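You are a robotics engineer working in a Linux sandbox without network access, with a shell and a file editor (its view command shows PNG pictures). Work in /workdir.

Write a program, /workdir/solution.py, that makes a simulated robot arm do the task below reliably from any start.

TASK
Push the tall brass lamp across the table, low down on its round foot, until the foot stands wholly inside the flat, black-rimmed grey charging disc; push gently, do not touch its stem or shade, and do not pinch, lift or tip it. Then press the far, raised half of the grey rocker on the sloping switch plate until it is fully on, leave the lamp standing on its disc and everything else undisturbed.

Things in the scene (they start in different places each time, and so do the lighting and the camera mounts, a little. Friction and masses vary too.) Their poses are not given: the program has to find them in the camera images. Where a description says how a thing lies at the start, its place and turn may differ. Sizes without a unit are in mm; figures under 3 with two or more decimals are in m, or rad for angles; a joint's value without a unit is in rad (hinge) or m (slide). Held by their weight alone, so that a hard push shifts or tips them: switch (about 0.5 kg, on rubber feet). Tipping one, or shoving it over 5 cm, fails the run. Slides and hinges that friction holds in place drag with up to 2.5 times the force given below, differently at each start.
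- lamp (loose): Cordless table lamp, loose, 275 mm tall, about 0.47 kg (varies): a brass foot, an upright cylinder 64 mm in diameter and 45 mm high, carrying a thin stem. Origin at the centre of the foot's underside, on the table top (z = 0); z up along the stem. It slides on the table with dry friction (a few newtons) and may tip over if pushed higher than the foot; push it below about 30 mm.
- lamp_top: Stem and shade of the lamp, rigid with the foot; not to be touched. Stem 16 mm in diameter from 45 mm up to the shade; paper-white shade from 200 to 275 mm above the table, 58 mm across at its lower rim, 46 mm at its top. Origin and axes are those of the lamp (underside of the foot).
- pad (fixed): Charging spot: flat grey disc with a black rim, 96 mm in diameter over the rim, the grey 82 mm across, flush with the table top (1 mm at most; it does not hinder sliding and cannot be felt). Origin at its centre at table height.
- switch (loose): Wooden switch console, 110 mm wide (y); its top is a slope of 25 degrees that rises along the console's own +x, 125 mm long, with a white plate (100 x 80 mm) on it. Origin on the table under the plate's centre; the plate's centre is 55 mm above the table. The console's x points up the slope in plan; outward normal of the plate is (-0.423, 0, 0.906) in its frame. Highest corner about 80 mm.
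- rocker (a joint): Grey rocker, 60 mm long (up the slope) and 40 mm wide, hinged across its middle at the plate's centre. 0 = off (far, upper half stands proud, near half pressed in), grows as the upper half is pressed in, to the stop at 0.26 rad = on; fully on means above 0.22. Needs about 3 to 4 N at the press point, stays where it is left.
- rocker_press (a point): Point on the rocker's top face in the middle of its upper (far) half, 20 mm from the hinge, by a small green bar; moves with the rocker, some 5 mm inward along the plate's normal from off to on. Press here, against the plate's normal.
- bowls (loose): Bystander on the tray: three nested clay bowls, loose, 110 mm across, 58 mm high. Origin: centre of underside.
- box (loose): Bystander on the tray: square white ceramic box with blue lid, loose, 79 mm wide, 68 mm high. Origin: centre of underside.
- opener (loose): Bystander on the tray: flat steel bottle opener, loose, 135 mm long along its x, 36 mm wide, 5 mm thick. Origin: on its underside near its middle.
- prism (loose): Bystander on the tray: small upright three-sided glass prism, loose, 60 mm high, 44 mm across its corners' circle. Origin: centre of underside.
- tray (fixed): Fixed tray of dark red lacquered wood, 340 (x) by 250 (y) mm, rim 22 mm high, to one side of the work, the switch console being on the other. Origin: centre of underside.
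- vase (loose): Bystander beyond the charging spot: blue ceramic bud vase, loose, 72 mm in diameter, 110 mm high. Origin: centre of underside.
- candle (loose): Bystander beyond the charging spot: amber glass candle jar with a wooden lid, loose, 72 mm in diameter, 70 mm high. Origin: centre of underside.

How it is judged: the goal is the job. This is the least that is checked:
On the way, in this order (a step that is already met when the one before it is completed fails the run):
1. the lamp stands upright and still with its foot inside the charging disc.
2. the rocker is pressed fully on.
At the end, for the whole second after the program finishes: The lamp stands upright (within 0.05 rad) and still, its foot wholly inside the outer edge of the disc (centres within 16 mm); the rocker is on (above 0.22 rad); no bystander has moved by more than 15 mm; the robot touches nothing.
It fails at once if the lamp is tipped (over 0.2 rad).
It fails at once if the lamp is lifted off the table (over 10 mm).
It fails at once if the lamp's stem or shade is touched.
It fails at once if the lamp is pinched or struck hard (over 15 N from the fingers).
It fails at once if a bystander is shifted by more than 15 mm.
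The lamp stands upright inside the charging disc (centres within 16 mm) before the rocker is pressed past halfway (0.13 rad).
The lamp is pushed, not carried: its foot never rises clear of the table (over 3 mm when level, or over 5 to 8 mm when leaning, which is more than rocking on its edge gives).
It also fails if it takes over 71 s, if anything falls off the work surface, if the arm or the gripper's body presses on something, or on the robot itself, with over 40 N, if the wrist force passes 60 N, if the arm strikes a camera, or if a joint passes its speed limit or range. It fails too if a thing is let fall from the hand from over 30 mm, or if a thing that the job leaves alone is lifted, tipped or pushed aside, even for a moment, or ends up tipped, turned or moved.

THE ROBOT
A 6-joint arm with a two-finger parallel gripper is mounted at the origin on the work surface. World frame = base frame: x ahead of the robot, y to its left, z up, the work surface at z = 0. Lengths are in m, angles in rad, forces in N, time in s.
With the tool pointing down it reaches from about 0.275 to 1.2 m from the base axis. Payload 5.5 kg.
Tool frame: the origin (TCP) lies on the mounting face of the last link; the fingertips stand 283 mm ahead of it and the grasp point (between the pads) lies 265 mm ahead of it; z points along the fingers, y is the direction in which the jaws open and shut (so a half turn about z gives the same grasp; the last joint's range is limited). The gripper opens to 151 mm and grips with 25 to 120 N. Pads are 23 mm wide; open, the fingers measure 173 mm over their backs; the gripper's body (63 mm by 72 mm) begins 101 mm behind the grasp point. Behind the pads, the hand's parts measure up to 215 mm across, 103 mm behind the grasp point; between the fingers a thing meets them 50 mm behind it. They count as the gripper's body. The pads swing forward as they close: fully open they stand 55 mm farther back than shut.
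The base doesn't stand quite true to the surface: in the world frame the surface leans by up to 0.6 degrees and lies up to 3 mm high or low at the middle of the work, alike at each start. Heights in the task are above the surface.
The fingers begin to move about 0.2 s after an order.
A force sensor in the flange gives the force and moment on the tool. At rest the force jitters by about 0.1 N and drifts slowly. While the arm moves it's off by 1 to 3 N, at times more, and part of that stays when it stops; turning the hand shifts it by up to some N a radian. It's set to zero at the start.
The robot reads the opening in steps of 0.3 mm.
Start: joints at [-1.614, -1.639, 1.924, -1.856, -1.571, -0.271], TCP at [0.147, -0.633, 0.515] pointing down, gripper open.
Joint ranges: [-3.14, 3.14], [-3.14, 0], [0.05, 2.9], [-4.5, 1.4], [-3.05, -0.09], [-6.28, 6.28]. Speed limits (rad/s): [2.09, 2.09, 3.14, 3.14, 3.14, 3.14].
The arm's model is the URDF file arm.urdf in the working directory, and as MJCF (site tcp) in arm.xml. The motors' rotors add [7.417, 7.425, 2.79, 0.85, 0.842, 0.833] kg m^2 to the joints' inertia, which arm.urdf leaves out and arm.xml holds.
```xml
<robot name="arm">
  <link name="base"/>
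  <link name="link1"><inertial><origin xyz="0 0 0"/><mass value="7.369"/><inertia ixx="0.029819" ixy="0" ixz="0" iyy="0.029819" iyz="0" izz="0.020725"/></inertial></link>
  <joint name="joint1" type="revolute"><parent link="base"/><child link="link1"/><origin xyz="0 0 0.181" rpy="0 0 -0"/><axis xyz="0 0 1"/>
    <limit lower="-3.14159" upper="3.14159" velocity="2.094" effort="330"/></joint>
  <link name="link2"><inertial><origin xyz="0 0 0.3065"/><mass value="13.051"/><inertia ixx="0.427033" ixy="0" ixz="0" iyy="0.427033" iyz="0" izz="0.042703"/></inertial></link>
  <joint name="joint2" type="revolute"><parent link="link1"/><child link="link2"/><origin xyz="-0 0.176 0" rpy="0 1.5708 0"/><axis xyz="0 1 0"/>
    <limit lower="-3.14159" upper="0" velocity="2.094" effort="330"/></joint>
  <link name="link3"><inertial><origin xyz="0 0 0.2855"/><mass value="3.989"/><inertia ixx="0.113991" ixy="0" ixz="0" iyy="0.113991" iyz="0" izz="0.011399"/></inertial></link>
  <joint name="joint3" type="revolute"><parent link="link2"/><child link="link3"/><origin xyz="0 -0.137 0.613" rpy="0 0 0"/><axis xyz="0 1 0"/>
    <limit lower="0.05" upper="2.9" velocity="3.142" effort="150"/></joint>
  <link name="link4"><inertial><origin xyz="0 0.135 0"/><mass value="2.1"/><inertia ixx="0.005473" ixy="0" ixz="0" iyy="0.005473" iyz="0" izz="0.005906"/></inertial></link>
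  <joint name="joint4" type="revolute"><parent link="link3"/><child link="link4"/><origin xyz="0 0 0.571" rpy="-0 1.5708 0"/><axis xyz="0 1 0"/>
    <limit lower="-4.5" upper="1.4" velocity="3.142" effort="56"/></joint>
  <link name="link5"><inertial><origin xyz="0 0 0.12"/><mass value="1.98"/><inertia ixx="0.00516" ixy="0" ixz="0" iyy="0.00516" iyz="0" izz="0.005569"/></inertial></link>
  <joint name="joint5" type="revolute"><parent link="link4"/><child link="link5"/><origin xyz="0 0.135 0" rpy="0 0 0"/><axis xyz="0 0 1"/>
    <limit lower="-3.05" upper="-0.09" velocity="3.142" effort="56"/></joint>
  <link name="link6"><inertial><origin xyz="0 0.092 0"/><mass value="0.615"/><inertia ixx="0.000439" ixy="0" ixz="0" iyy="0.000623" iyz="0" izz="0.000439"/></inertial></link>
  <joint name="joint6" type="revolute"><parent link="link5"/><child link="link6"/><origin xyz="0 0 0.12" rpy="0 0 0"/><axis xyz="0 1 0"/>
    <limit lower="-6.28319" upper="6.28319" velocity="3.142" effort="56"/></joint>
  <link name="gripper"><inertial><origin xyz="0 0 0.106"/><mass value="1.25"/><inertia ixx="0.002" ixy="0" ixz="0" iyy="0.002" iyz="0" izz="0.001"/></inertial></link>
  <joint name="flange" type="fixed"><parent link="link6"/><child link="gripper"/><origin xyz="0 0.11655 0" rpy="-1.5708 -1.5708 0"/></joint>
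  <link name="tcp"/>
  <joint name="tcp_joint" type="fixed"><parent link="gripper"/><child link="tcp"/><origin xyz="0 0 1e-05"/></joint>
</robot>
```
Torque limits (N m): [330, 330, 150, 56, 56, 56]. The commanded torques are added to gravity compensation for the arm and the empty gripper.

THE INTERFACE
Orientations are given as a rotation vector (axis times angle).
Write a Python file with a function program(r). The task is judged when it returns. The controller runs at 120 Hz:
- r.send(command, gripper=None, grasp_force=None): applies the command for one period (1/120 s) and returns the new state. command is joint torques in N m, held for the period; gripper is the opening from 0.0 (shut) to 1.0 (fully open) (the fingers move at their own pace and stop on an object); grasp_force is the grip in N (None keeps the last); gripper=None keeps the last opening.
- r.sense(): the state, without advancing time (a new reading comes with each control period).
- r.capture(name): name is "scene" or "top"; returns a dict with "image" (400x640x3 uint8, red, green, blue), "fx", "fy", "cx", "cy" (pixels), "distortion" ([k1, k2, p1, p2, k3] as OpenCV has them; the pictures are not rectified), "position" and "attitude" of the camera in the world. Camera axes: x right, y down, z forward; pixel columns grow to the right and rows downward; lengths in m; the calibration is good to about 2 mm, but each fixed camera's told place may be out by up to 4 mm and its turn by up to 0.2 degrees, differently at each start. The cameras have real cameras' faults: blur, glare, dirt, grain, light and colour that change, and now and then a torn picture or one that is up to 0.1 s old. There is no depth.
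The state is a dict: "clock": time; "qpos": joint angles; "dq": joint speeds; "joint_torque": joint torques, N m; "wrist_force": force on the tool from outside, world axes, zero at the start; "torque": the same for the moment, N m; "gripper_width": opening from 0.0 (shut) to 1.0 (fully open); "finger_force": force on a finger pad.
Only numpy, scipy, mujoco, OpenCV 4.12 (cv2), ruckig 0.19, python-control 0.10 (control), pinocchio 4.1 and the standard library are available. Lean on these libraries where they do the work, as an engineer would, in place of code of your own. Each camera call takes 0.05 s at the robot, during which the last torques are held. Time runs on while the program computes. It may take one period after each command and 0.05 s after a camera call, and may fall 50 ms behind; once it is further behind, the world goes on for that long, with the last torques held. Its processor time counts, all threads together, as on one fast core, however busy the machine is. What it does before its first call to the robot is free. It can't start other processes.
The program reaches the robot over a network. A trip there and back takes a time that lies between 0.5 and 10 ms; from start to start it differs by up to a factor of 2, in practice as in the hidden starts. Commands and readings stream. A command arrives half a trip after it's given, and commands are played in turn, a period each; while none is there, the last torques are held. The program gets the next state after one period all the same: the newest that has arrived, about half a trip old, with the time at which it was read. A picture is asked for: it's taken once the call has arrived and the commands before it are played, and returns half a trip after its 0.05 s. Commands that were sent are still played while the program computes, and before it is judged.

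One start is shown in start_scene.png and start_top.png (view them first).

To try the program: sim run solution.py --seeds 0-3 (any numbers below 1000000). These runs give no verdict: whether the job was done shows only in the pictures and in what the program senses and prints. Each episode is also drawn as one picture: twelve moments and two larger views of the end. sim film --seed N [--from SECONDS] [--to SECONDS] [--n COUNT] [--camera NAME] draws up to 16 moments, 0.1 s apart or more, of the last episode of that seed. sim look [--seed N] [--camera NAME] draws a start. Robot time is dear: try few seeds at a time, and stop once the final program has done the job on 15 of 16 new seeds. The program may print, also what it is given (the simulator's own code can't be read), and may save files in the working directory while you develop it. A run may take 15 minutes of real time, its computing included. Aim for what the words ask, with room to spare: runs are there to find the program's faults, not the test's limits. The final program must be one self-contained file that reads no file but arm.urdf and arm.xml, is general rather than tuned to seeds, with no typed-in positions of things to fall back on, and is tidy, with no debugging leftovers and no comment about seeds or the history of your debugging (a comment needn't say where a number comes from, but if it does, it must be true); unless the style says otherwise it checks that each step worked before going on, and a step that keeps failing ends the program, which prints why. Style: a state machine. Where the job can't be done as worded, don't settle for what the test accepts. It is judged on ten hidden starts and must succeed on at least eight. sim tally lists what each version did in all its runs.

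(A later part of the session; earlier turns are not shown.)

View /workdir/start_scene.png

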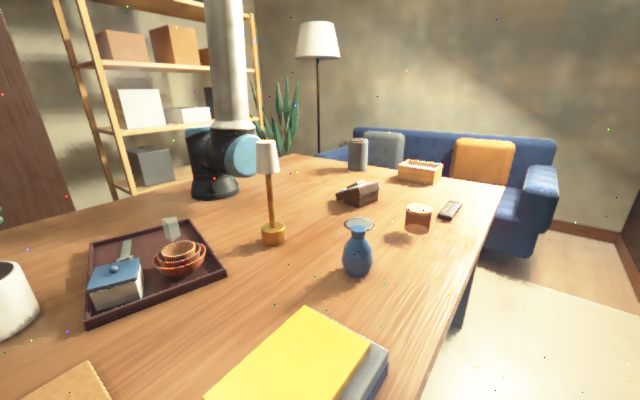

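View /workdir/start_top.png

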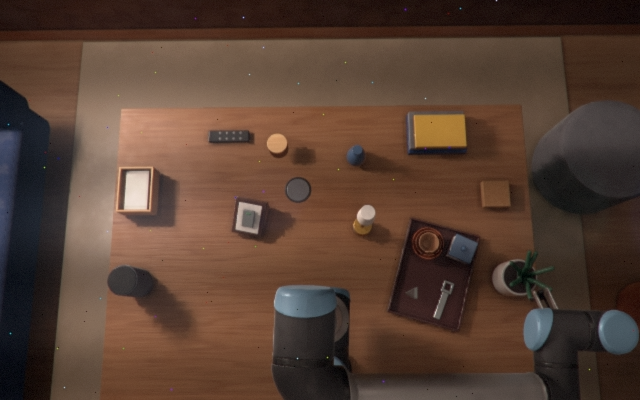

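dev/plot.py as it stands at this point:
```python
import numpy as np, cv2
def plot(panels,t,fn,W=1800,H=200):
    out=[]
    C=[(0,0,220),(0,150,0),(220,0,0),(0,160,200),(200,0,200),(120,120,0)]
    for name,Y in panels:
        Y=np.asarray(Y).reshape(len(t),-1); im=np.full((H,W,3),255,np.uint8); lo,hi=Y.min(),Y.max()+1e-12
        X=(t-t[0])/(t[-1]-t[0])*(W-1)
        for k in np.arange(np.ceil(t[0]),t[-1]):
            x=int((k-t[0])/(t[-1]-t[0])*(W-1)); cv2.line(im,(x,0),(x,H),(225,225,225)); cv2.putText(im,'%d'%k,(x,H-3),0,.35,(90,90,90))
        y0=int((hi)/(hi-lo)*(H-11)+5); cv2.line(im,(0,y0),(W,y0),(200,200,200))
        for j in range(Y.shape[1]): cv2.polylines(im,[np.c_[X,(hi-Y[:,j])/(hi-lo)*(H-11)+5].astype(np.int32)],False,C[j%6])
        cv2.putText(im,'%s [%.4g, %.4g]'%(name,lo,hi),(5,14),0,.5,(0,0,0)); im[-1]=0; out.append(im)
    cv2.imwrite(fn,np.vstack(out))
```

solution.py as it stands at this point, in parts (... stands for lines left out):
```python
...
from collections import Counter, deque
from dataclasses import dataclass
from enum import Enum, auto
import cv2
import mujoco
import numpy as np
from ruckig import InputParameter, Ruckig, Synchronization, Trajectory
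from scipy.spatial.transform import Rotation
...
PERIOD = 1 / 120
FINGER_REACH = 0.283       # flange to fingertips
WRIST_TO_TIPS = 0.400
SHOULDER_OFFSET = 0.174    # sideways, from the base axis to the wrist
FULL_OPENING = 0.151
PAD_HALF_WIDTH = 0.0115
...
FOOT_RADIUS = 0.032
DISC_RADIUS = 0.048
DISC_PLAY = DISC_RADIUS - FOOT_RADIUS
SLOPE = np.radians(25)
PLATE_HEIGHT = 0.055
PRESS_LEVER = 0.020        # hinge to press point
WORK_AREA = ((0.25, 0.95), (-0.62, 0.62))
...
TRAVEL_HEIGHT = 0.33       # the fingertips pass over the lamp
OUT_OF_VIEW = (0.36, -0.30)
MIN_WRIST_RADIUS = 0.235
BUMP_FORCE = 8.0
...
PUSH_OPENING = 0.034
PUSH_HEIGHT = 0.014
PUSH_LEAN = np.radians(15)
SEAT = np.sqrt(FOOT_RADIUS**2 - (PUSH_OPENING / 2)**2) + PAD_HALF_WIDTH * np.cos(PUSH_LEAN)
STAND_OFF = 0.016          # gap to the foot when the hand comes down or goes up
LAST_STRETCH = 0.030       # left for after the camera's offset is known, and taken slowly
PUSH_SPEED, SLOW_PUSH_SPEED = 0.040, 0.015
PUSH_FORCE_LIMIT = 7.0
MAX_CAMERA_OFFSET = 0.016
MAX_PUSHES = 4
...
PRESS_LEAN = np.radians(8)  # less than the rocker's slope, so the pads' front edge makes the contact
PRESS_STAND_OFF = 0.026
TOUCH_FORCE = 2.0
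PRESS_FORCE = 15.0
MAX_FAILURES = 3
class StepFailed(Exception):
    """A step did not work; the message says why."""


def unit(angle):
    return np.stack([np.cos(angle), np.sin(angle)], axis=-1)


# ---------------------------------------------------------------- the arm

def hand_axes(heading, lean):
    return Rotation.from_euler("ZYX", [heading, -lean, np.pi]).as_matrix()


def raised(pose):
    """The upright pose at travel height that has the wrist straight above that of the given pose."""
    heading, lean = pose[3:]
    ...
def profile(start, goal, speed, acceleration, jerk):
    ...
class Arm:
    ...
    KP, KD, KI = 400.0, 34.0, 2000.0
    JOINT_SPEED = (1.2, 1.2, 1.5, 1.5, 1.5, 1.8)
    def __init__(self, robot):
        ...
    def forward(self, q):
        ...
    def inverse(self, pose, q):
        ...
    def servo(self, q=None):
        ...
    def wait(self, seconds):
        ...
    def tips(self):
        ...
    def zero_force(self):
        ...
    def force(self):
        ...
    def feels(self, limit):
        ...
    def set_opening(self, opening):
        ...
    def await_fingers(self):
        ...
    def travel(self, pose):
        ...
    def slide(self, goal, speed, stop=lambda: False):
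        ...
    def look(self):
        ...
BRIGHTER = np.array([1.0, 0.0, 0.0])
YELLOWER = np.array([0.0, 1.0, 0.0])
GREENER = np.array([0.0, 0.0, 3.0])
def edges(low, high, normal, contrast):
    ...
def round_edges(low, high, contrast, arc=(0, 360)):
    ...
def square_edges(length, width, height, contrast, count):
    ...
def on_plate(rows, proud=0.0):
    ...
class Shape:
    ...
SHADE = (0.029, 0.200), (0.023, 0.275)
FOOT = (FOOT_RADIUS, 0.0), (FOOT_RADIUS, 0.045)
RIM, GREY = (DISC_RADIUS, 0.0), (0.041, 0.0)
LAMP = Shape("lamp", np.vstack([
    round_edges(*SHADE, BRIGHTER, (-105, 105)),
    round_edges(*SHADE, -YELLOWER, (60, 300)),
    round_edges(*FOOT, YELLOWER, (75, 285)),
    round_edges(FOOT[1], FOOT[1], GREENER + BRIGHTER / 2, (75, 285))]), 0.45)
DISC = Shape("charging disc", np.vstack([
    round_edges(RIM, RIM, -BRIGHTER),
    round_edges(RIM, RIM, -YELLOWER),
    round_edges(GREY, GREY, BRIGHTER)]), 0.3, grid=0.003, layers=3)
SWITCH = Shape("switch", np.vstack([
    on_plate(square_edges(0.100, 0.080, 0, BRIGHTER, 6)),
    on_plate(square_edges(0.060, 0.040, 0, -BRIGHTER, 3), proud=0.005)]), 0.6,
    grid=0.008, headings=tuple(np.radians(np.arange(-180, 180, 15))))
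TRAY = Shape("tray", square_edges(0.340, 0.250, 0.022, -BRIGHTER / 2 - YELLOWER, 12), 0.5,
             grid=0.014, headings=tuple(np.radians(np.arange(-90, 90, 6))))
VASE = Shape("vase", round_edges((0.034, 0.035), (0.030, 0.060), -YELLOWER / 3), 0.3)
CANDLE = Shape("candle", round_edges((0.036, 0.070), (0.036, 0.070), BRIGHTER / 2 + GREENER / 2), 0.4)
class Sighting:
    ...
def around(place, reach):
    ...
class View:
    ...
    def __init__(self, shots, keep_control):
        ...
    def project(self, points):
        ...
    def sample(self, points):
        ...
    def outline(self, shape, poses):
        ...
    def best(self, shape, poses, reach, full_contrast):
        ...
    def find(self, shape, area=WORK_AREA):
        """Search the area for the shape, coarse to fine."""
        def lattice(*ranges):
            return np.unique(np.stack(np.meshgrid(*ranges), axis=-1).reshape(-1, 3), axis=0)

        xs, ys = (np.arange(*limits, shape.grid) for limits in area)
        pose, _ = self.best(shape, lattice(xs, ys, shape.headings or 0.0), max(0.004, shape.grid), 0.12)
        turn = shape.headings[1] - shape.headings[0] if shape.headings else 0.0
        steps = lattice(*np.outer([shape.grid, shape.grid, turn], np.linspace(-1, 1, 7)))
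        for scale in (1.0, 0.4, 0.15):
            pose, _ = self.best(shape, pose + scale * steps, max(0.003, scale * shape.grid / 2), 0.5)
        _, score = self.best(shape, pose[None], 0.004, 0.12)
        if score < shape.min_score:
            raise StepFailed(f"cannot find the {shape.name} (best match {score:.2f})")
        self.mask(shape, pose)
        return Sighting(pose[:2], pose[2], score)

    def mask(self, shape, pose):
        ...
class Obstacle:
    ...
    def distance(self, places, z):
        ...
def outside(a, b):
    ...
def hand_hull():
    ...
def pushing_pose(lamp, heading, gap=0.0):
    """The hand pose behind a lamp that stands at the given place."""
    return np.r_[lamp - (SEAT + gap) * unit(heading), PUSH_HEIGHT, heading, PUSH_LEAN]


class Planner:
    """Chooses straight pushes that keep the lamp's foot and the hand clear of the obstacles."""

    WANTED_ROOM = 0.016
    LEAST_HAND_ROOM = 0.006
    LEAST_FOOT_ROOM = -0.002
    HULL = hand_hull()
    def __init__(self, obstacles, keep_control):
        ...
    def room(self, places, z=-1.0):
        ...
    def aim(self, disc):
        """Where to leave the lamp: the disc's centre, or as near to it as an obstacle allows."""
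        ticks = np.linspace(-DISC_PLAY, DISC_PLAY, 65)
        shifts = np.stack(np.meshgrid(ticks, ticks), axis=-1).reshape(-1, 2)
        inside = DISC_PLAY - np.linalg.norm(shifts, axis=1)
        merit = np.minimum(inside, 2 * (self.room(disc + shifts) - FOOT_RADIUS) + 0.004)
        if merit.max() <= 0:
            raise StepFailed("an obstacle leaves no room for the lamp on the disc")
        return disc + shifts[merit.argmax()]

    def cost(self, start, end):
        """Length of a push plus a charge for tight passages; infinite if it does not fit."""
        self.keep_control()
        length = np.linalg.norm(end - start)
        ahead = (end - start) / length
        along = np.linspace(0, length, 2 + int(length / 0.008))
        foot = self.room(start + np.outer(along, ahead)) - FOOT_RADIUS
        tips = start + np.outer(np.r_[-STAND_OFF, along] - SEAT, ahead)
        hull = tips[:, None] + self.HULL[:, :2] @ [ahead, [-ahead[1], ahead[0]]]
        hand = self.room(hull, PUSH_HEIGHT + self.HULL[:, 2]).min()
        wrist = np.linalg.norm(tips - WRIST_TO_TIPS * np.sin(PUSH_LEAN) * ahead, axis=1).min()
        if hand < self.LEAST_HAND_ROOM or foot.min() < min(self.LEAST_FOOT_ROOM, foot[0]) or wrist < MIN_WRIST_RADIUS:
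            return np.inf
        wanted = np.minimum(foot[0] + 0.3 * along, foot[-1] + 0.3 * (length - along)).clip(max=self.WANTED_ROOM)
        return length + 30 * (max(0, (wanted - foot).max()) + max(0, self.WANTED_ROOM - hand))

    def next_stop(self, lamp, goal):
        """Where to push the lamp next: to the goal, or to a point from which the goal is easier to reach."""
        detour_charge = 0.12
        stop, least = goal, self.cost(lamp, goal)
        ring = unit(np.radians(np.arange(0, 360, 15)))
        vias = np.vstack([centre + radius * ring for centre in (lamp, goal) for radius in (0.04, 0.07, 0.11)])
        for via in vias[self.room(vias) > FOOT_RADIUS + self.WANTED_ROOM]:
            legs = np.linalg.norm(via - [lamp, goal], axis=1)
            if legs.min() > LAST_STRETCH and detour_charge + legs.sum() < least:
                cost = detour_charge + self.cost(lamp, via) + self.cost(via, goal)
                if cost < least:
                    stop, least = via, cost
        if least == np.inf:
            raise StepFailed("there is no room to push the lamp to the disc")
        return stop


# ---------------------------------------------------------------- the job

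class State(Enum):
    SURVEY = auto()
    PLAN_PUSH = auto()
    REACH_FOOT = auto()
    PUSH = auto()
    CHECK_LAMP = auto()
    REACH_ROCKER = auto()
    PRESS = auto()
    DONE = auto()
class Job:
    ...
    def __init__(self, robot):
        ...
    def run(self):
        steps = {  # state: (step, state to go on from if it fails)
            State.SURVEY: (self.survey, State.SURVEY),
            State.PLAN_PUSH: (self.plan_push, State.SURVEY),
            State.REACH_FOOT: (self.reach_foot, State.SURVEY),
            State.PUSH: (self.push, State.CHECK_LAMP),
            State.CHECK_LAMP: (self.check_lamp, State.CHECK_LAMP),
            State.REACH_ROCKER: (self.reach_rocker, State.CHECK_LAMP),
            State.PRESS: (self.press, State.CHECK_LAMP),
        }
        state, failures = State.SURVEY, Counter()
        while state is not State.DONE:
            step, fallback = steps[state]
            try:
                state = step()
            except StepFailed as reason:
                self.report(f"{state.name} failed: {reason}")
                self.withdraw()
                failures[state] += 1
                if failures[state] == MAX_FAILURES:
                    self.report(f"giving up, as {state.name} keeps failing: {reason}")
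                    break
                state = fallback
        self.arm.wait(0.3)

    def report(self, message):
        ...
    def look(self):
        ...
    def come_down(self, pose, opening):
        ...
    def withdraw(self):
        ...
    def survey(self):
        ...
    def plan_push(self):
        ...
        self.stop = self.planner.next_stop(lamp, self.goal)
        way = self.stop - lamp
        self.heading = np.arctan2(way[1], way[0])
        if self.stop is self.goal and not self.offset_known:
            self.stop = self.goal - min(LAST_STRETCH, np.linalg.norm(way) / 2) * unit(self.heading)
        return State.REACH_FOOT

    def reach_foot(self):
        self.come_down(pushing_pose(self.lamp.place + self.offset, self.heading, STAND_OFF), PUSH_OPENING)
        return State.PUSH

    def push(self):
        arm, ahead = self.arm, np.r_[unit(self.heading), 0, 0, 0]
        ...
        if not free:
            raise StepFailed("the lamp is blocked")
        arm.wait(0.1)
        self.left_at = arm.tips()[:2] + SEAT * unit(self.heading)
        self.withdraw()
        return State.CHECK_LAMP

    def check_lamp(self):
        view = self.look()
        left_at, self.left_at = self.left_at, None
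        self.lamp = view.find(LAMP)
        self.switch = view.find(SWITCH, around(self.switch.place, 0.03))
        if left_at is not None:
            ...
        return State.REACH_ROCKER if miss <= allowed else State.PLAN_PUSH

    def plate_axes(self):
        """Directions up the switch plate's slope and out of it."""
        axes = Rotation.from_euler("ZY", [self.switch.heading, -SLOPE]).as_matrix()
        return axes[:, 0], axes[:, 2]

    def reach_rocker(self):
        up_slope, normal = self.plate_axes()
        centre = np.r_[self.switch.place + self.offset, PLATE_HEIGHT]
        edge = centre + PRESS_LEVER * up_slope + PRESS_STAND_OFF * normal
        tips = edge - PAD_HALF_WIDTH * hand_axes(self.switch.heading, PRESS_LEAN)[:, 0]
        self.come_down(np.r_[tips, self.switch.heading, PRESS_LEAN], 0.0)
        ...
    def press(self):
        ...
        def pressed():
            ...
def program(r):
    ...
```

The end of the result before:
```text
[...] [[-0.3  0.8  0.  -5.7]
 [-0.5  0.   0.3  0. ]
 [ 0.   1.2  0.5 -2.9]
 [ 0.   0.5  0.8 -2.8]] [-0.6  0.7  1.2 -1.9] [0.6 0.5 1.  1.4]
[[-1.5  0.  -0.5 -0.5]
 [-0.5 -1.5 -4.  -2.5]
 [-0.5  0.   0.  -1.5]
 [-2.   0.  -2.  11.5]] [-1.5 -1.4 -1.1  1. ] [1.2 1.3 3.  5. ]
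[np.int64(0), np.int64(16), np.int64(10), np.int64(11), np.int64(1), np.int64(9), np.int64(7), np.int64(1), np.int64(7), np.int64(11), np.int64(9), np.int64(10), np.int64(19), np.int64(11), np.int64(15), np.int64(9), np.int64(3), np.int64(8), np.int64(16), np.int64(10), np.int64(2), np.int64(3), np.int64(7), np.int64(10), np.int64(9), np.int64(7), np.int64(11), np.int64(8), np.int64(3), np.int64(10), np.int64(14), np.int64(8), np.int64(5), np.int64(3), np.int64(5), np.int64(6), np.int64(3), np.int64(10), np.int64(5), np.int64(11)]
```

```bash
cd /workdir; cat > dev/ptest.py <<'E'
import sys,pickle,time; sys.path[:0]=['dev','.']
from solution import *
P=pickle.load(open('dev/poses.pkl','rb'))
class R:
    def sense(s): return dict(qpos=np.array([-1.614, -1.639, 1.924, -1.856, -1.571, -0.271]))
arm=Arm(R()); Q=[]
for k,p in P.items():
    n=[0]
    def tick(): n[0]+=1
    pl=Planner([Obstacle(p['tray'], 0.022, half_size=(0.170, 0.125)),Obstacle(p['tray'], 0.080, half_size=(0.155, 0.110)),Obstacle(p['switch'], 0.080, half_size=(0.060, 0.055)),Obstacle(p['vase'], 0.110, radius=0.036),Obstacle(p['candle'], 0.070, radius=0.036)],tick)
    lamp=p['lamp'].place; disc=p['charging disc'].place; s=k.ljust(3); known=False
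    try:
        goal=pl.aim(disc); s+=' shift %.1f room %.1f:'%(1e3*np.linalg.norm(goal-disc),1e3*(pl.room(goal)-.032))
        for i in range(5):
            stop=pl.next_stop(lamp,goal); w=stop-lamp; L=np.linalg.norm(w); h=np.arctan2(w[1],w[0]); c=pl.cost(lamp,stop)
            if stop is goal and not known: stop=goal-min(LAST_STRETCH,L/2)*unit(h)
            s+=' [%s %.0fmm %.0fdeg short %.1f]'%('goal' if stop is goal else 'via',np.linalg.norm(stop-lamp)*1e3,np.degrees(h),(c-L)/30*1e3)
            lo=pushing_pose(lamp,h,STAND_OFF); hi=raised(lo); q=arm.q.copy(); q[0]=np.arctan2(hi[1],hi[0])-np.arcsin(.174/np.hypot(*hi[:2])); q[5]=q[0]-h
            for u in np.linspace(0,1,8): q=arm.inverse(hi+u*(lo-hi),q); Q.append(q)
            known=True; lamp=stop
            if stop is goal: break
    except StepFailed as e: s+=' FAIL '+str(e)
    print(s,n[0])
print(np.min(Q,0),np.max(Q,0))
E
python dev/ptest.py
```

```text
g0  shift 0.0 room 84.6: [via 40mm 30deg short 0.0] [goal 140mm 44deg short 0.0] 24
g1  shift 0.0 room 133.2: [via 83mm -52deg short 0.0] [goal 30mm -52deg short 0.0] 4
g2  shift 0.0 room 121.8: [via 157mm -10deg short 0.0] [goal 30mm -10deg short 0.0] 4
g3  shift 0.0 room 38.7: [via 168mm 7deg short 0.0] [goal 30mm 7deg short 0.0] 4
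4   shift 0.0 room 85.9: [via 153mm 17deg short 2.5] [goal 30mm 17deg short 0.0] 4
5   shift 0.0 room 76.9: [via 59mm -56deg short 0.0] [goal 30mm -56deg short 0.0] 4
6   shift 0.0 room 65.3: [via 86mm -23deg short 0.0] [goal 30mm -23deg short 0.0] 4
7   shift 0.0 room 81.9: [via 91mm -23deg short 0.0] [goal 30mm -23deg short 0.0] 4
8   shift 0.0 room 82.0: [via 213mm -24deg short 0.0] [goal 30mm -24deg short 0.0] 4
9   shift 0.0 room 25.8: [via 41mm 48deg short 0.0] [goal 30mm 48deg short 0.0] 4
10  shift 0.0 room 43.3: [via 118mm -4deg short 0.0] [goal 30mm -4deg short 0.0] 4
11  shift 0.0 room 58.7: [via 48mm 28deg short 0.0] [goal 30mm 28deg short 0.0] 4
12  shift 0.0 room 133.6: [via 162mm -68deg short 4.1] [goal 30mm -68deg short 0.0] 28
13  shift 0.0 room 58.5: [via 179mm 2deg short 0.0] [goal 30mm 2deg short 0.0] 4
14  shift 0.0 room 64.5: [via 110mm 37deg short 0.0] [goal 30mm 37deg short 0.0] 4
15  shift 0.0 room 52.2: [via 160mm -2deg short 0.0] [goal 30mm -2deg short 0.0] 4
16  shift 0.0 room 74.7: [via 188mm -43deg short 0.0] [goal 30mm -43deg short 0.0] 4
17  shift 0.0 room 91.1: [via 137mm 1deg short 0.0] [goal 30mm 1deg short 0.0] 4
18  shift 0.0 room 59.4: [via 130mm -26deg short 0.0] [goal 30mm -26deg short 0.0] 4
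19  shift 0.0 room 104.2: [via 147mm 29deg short 0.0] [goal 30mm 29deg short 0.0] 4
20  shift 0.0 room 11.4: [via 200mm -21deg short 0.0] [goal 40mm -90deg short 0.0] 152
21  shift 0.0 room 60.3: [via 139mm 38deg short 0.0] [goal 30mm 38deg short 0.0] 4
22  shift 7.0 room 2.6: [via 70mm 0deg short 0.0] [goal 50mm 25deg short 0.0] 34
23  shift 0.0 room 53.4: [via 52mm -4deg short 0.0] [goal 30mm -4deg short 0.0] 4
24  shift 0.0 room 94.9: [via 172mm 30deg short 0.0] [goal 30mm 30deg short 0.0] 4
25  shift 0.0 room 65.5: [via 168mm -20deg short 0.0] [goal 30mm -20deg short 0.0] 4
26  shift 0.0 room 104.3: [via 218mm 25deg short 0.0] [goal 30mm 25deg short 0.0] 4
27  shift 0.0 room 42.2: [via 190mm 5deg short 0.0] [goal 30mm 5deg short 0.0] 4
28  shift 0.0 room 110.2: [via 110mm 180deg short 5.5] [goal 355mm -31deg short 0.0] 230
29  shift 0.0 room 56.4: [via 105mm -52deg short 0.0] [goal 30mm -52deg short 0.0] 4
30  shift 15.2 room -1.6: [via 254mm 32deg short 0.0] [goal 30mm 32deg short 0.0] 4
31  shift 0.0 room 40.1: [via 55mm 63deg short 0.0] [goal 30mm 63deg short 0.0] 4
32  shift 0.0 room 27.9: [via 133mm 57deg short 0.0] [goal 30mm 57deg short 0.0] 4
33  shift 0.0 room 101.6: [via 149mm -24deg short 0.0] [goal 30mm -24deg short 0.0] 4
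34  shift 0.0 room 95.1: [via 202mm -4deg short 0.0] [goal 30mm -4deg short 0.0] 4
35  shift 0.0 room 50.6: [via 109mm -1deg short 0.0] [goal 30mm -1deg short 0.0] 4
36  shift 0.0 room 98.0: [via 59mm 5deg short 0.0] [goal 30mm 5deg short 0.0] 4
37  shift 0.0 room 112.8: [via 28mm -59deg short 0.0] [goal 28mm -59deg short 0.0] 4
38  shift 3.8 room 4.1: [via 260mm 11deg short 0.0] [goal 70mm -90deg short 0.0] 138
39  shift 0.0 room 70.8: [via 92mm -24deg short 0.0] [goal 30mm -24deg short 0.0] 4
[-1.07293954 -2.46088064  1.70980421 -2.66552444 -1.83222109 -3.1807881 ] [ 0.26581764 -1.36174488  2.78657403 -1.31942008 -1.30950632  1.51836603]
```

```bash
cd /workdir; python - <<'E'
s=open('solution.py').read()
a=s.index('    def cost(self'); b=s.index('# ---------------------------------------------------------------- the job')
s=s[:a]+'''    def cost(self, start, end):
        """Length of a push plus a charge for tight passages; infinite if it does not fit."""
        length = np.linalg.norm(end - start)
        ahead = (end - start) / length
        along = np.linspace(0, length, 2 + int(length / 0.008))
        foot = self.room(start + np.outer(along, ahead)) - FOOT_RADIUS
        tips = start + np.outer(np.r_[-STAND_OFF, along] - SEAT, ahead)
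        hull = tips[:, None] + self.HULL[:, :2] @ [ahead, [-ahead[1], ahead[0]]]
        hand = self.room(hull, PUSH_HEIGHT + self.HULL[:, 2]).min()
        wrist = np.linalg.norm(tips - WRIST_TO_TIPS * np.sin(PUSH_LEAN) * ahead, axis=1).min()
        scrapes = foot.min() < min(0.002, foot[0], foot[-1]) - 0.001
        if scrapes or hand < self.LEAST_HAND_ROOM or wrist < MIN_WRIST_RADIUS:
            return np.inf
        wanted = np.minimum(foot[0] + 0.3 * along, foot[-1] + 0.3 * (length - along)).clip(max=self.WANTED_ROOM)
        return length + 30 * (max(0, (wanted - foot).max()) + max(0, self.WANTED_ROOM - hand))

    def next_stop(self, lamp, goal):
        """Where to push the lamp next: to the goal, or to a point from which the goal is easier to reach."""
        stop, least = goal, self.cost(lamp, goal)
        vias = lamp + lattice(*[np.linspace(-0.36, 0.36, 37)] * 2)
        legs = np.linalg.norm(vias[:, None] - [lamp, goal], axis=2)
        usable = ((legs.min(axis=1) > LAST_STRETCH) & (legs.sum(axis=1) < np.linalg.norm(goal - lamp) + 0.16)
                  & (self.room(vias) > FOOT_RADIUS + self.WANTED_ROOM) & (vias[:, 0] > self.NEAREST_STOP))
        for count, index in enumerate(sorted(np.flatnonzero(usable), key=lambda index: legs[index].sum())):
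            if self.DETOUR_CHARGE + legs[index].sum() >= least:
                break
            if count % 4 == 0:
                self.keep_control()
            cost = self.DETOUR_CHARGE + self.cost(lamp, vias[index]) + self.cost(vias[index], goal)
            if cost < least:
                stop, least = vias[index], cost
        if least == np.inf:
            raise StepFailed("there is no room to push the lamp to the disc")
        return stop


'''+s[b:]
s=s.replace("    LEAST_FOOT_ROOM = -0.002\n","    NEAREST_STOP = 0.38   # keeps the lamp away from the arm's shoulder\n    DETOUR_CHARGE = 0.10\n")
s=s.replace('''        def lattice(*ranges):
            return np.unique(np.stack(np.meshgrid(*ranges), axis=-1).reshape(-1, 3), axis=0)

''','')
s=s.replace('''

# ---------------------------------------------------------------- the arm''','''

def lattice(*ranges):
    """All combinations of the ranges' values, one per row."""
    return np.stack(np.meshgrid(*map(np.unique, ranges)), axis=-1).reshape(-1, len(ranges))


# ---------------------------------------------------------------- the arm''')
s=s.replace('''        ticks = np.linspace(-DISC_PLAY, DISC_PLAY, 65)
        shifts = np.stack(np.meshgrid(ticks, ticks), axis=-1).reshape(-1, 2)
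''','''        shifts = lattice(*[np.linspace(-DISC_PLAY, DISC_PLAY, 65)] * 2)
''')
open('solution.py','w').write(s)
E
python dev/ptest.py | awk '$NF>2 || /FAIL/'
cat > dev/logger.py <<'E'


import pickle as _p, time as _t
class _Rec:
    def __init__(s,r): s.r=r; s.log=[]; s.caps=[]; s.job=None
    def sense(s): return s.r.sense()
    def send(s,t,gripper=None,grasp_force=None):
        st=s.r.send(t,gripper=gripper); a=s.job.arm
        s.log.append(np.r_[st['clock'],a.q,st['qpos'],st['wrist_force'],a.force_zero,st['finger_force'],st['gripper_width']]); return st
    def capture(s,n):
        c=s.r.capture(n); s.caps.append(c); return c
def program(r):
    rec=_Rec(r); job=rec.job=Job(rec); ev=[]; traces=[]
    for name in ('survey','plan_push','reach_foot','push','check_lamp','reach_rocker','press'):
        def wrap(f=getattr(job,name),name=name):
            t=job.arm.state['clock']
            try: return f()
            finally:
                ev.append((name,t,job.arm.state['clock'],job.lamp,job.disc,job.switch,job.offset,job.goal))
                if name=='press': traces.append(getattr(job,'trace',None))
                if name=='check_lamp':
                    for i in range(3): job.arm.wait(.05); rec.capture('scene'); job.arm.state=r.sense()
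        setattr(job,name,wrap)
    job.run()
    for i in range(3): job.arm.wait(.05); rec.capture('scene'); job.arm.state=r.sense()
    job.arm.wait(.2)
    print(' '.join('%s %.1f'%(e[0],e[2]-e[1]) for e in ev))
    fn='/workdir/runs/r_%d.pkl'%(_t.time_ns()%10**15); print(fn)
    _p.dump(dict(log=np.array(rec.log),caps=rec.caps,traces=traces,ev=[tuple(vars(x) if isinstance(x,Sighting) else x for x in e) for e in ev]),open(fn,'wb'))
E
mkdir -p runs; cat solution.py dev/logger.py > dev/logged.py; time sim run dev/logged.py --seeds 2-3
```

```text
12  shift 0.0 room 133.6: [via 40mm -90deg short 0.0] [goal 156mm -62deg short 0.0] 3
20  shift 0.0 room 11.4: [via 190mm -18deg short 0.0] [goal 52mm -82deg short 0.2] 9
28  shift 0.0 room 110.2: [via 140mm 0deg short 5.4] [goal 192mm -74deg short 0.4] 56
38  shift 3.8 room 4.1: [via 263mm 9deg short 0.0] [goal 60mm -95deg short 0.0] 13
seed 2: ran (42.88 s, 0.5 s of it while the program computed)
  peaks (forces smoothed over 0.04 s; joint_speed as a share of its limit): {'wrist_N': 16.44, 'joint_speed': 0.57}
  printed:
      4.2 s  lamp at [ 0.521 -0.069], disc at [0.656 0.048], switch at [0.493 0.391]
     15.5 s  lamp 131.6 mm from the disc's centre, camera offset [-3.9 -2.1] mm
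     29.7 s  lamp 2.2 mm from the disc's centre, camera offset [-5.8 -0.9] mm
    survey 4.2 plan_push 0.0 reach_foot 5.3 push 4.1 check_lamp 1.8 plan_push 0.0 reach_foot 4.1 push 7.8 check_lamp 2.0 reach_rocker 4.7 press 6.0
    /workdir/runs/r_218597056328385.pkl
seed 3: ran (41.33 s)
  peaks (forces smoothed over 0.04 s; joint_speed as a share of its limit): {'wrist_N': 16.08, 'joint_speed': 0.58}
  printed:
      3.7 s  lamp at [0.442 0.018], disc at [ 0.626 -0.016], switch at [ 0.478 -0.259]
     18.2 s  lamp 31.8 mm from the disc's centre, camera offset [2.  1.7] mm
     30.2 s  lamp 1.4 mm from the disc's centre, camera offset [0.7 1.9] mm
    survey 3.7 plan_push 0.0 reach_foot 5.5 push 7.0 check_lamp 2.1 plan_push 0.0 reach_foot 4.4 push 5.3 check_lamp 2.0 reach_rocker 3.4 press 5.3
    /workdir/runs/r_218591515108485.pkl
seed 2 drawn, picture: /workdir/pics/film_7_2.png
seed 3 drawn, picture: /workdir/pics/film_7_3.png
2 run

real	2m21.995s
user	0m0.061s
sys	0m0.025s
```

```bash
cd /workdir; cat > dev/ana.py <<'E'
import sys,pickle; sys.path[:0]=['dev','.']
from solution import *
from plot import plot
class R:
    def sense(s): return dict(qpos=np.zeros(6))
arm=Arm(R()); out=[]; tr=[]; crops=[]
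for f in sys.argv[1:]:
    d=pickle.load(open(f,'rb')); L=d['log']; t=L[:,0]
    P=np.array([arm.forward(q)[0] for q in L[:,1:7]]); Q=np.array([arm.forward(q)[0] for q in L[:,7:13]])
    F=L[:,13:16]-L[:,16:19]; F=np.array([np.convolve(F[:,i],np.ones(4)/4,'same') for i in range(3)]).T; F[P[:,2]>.1]=0
    plot([('err mm',(Q-P)*1e3),('tip',P),('F',F),('finger',L[:,19])],t,'dev/t.png',H=130); out.append(cv2.imread('dev/t.png'))
    for T in d['traces']:
        k=np.argmax(T[:,1]>1.5); T=T[max(k-150,0):]
        plot([('%s F vs mm'%f[-9:],np.c_[T[:,1],0*T[:,1]])],T[:,0]*1e3,'dev/t.png',W=450,H=300); tr.append(cv2.imread('dev/t.png'))
    e=d['ev'][-1]; row=[]
    tops=[c for c in d['caps'] if c['fx']>400]; sc=[c for c in d['caps'] if c['fx']<400]
    for cs,p,h in ((tops[-5:],np.r_[e[4]['place'],.05],28),(sc[-3:],np.r_[e[4]['place'],.03],36),(sc[-6:-3],np.r_[e[5]['place'],.06],24),(sc[-3:],np.r_[e[5]['place'],.06],24)):
        v=View(cs,lambda:None); u,w=[int(x[0]) for x in v.project(p[None])]; im=np.median([c['image'] for c in cs],0).astype(np.uint8)
        row.append(cv2.resize(im[w-h:w+h,u-h:u+h],(240,240),interpolation=cv2.INTER_CUBIC)[...,::-1])
    crops.append(np.hstack(row))
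def grid(ims,n):
    ims=ims+[ims[0]*0]*(-len(ims)%n); return np.vstack([np.hstack(ims[i:i+n]) for i in range(0,len(ims),n)])
cv2.imwrite('dev/a.png',np.vstack(out)); cv2.imwrite('dev/b.png',grid(tr,min(4,len(tr)))); cv2.imwrite('dev/c.png',grid(crops,2))
E
python dev/ana.py runs/*
```

View /workdir/dev/a.png

View /workdir/dev/b.png

View /workdir/dev/c.png

View /workdir/pics/film_7_2.png

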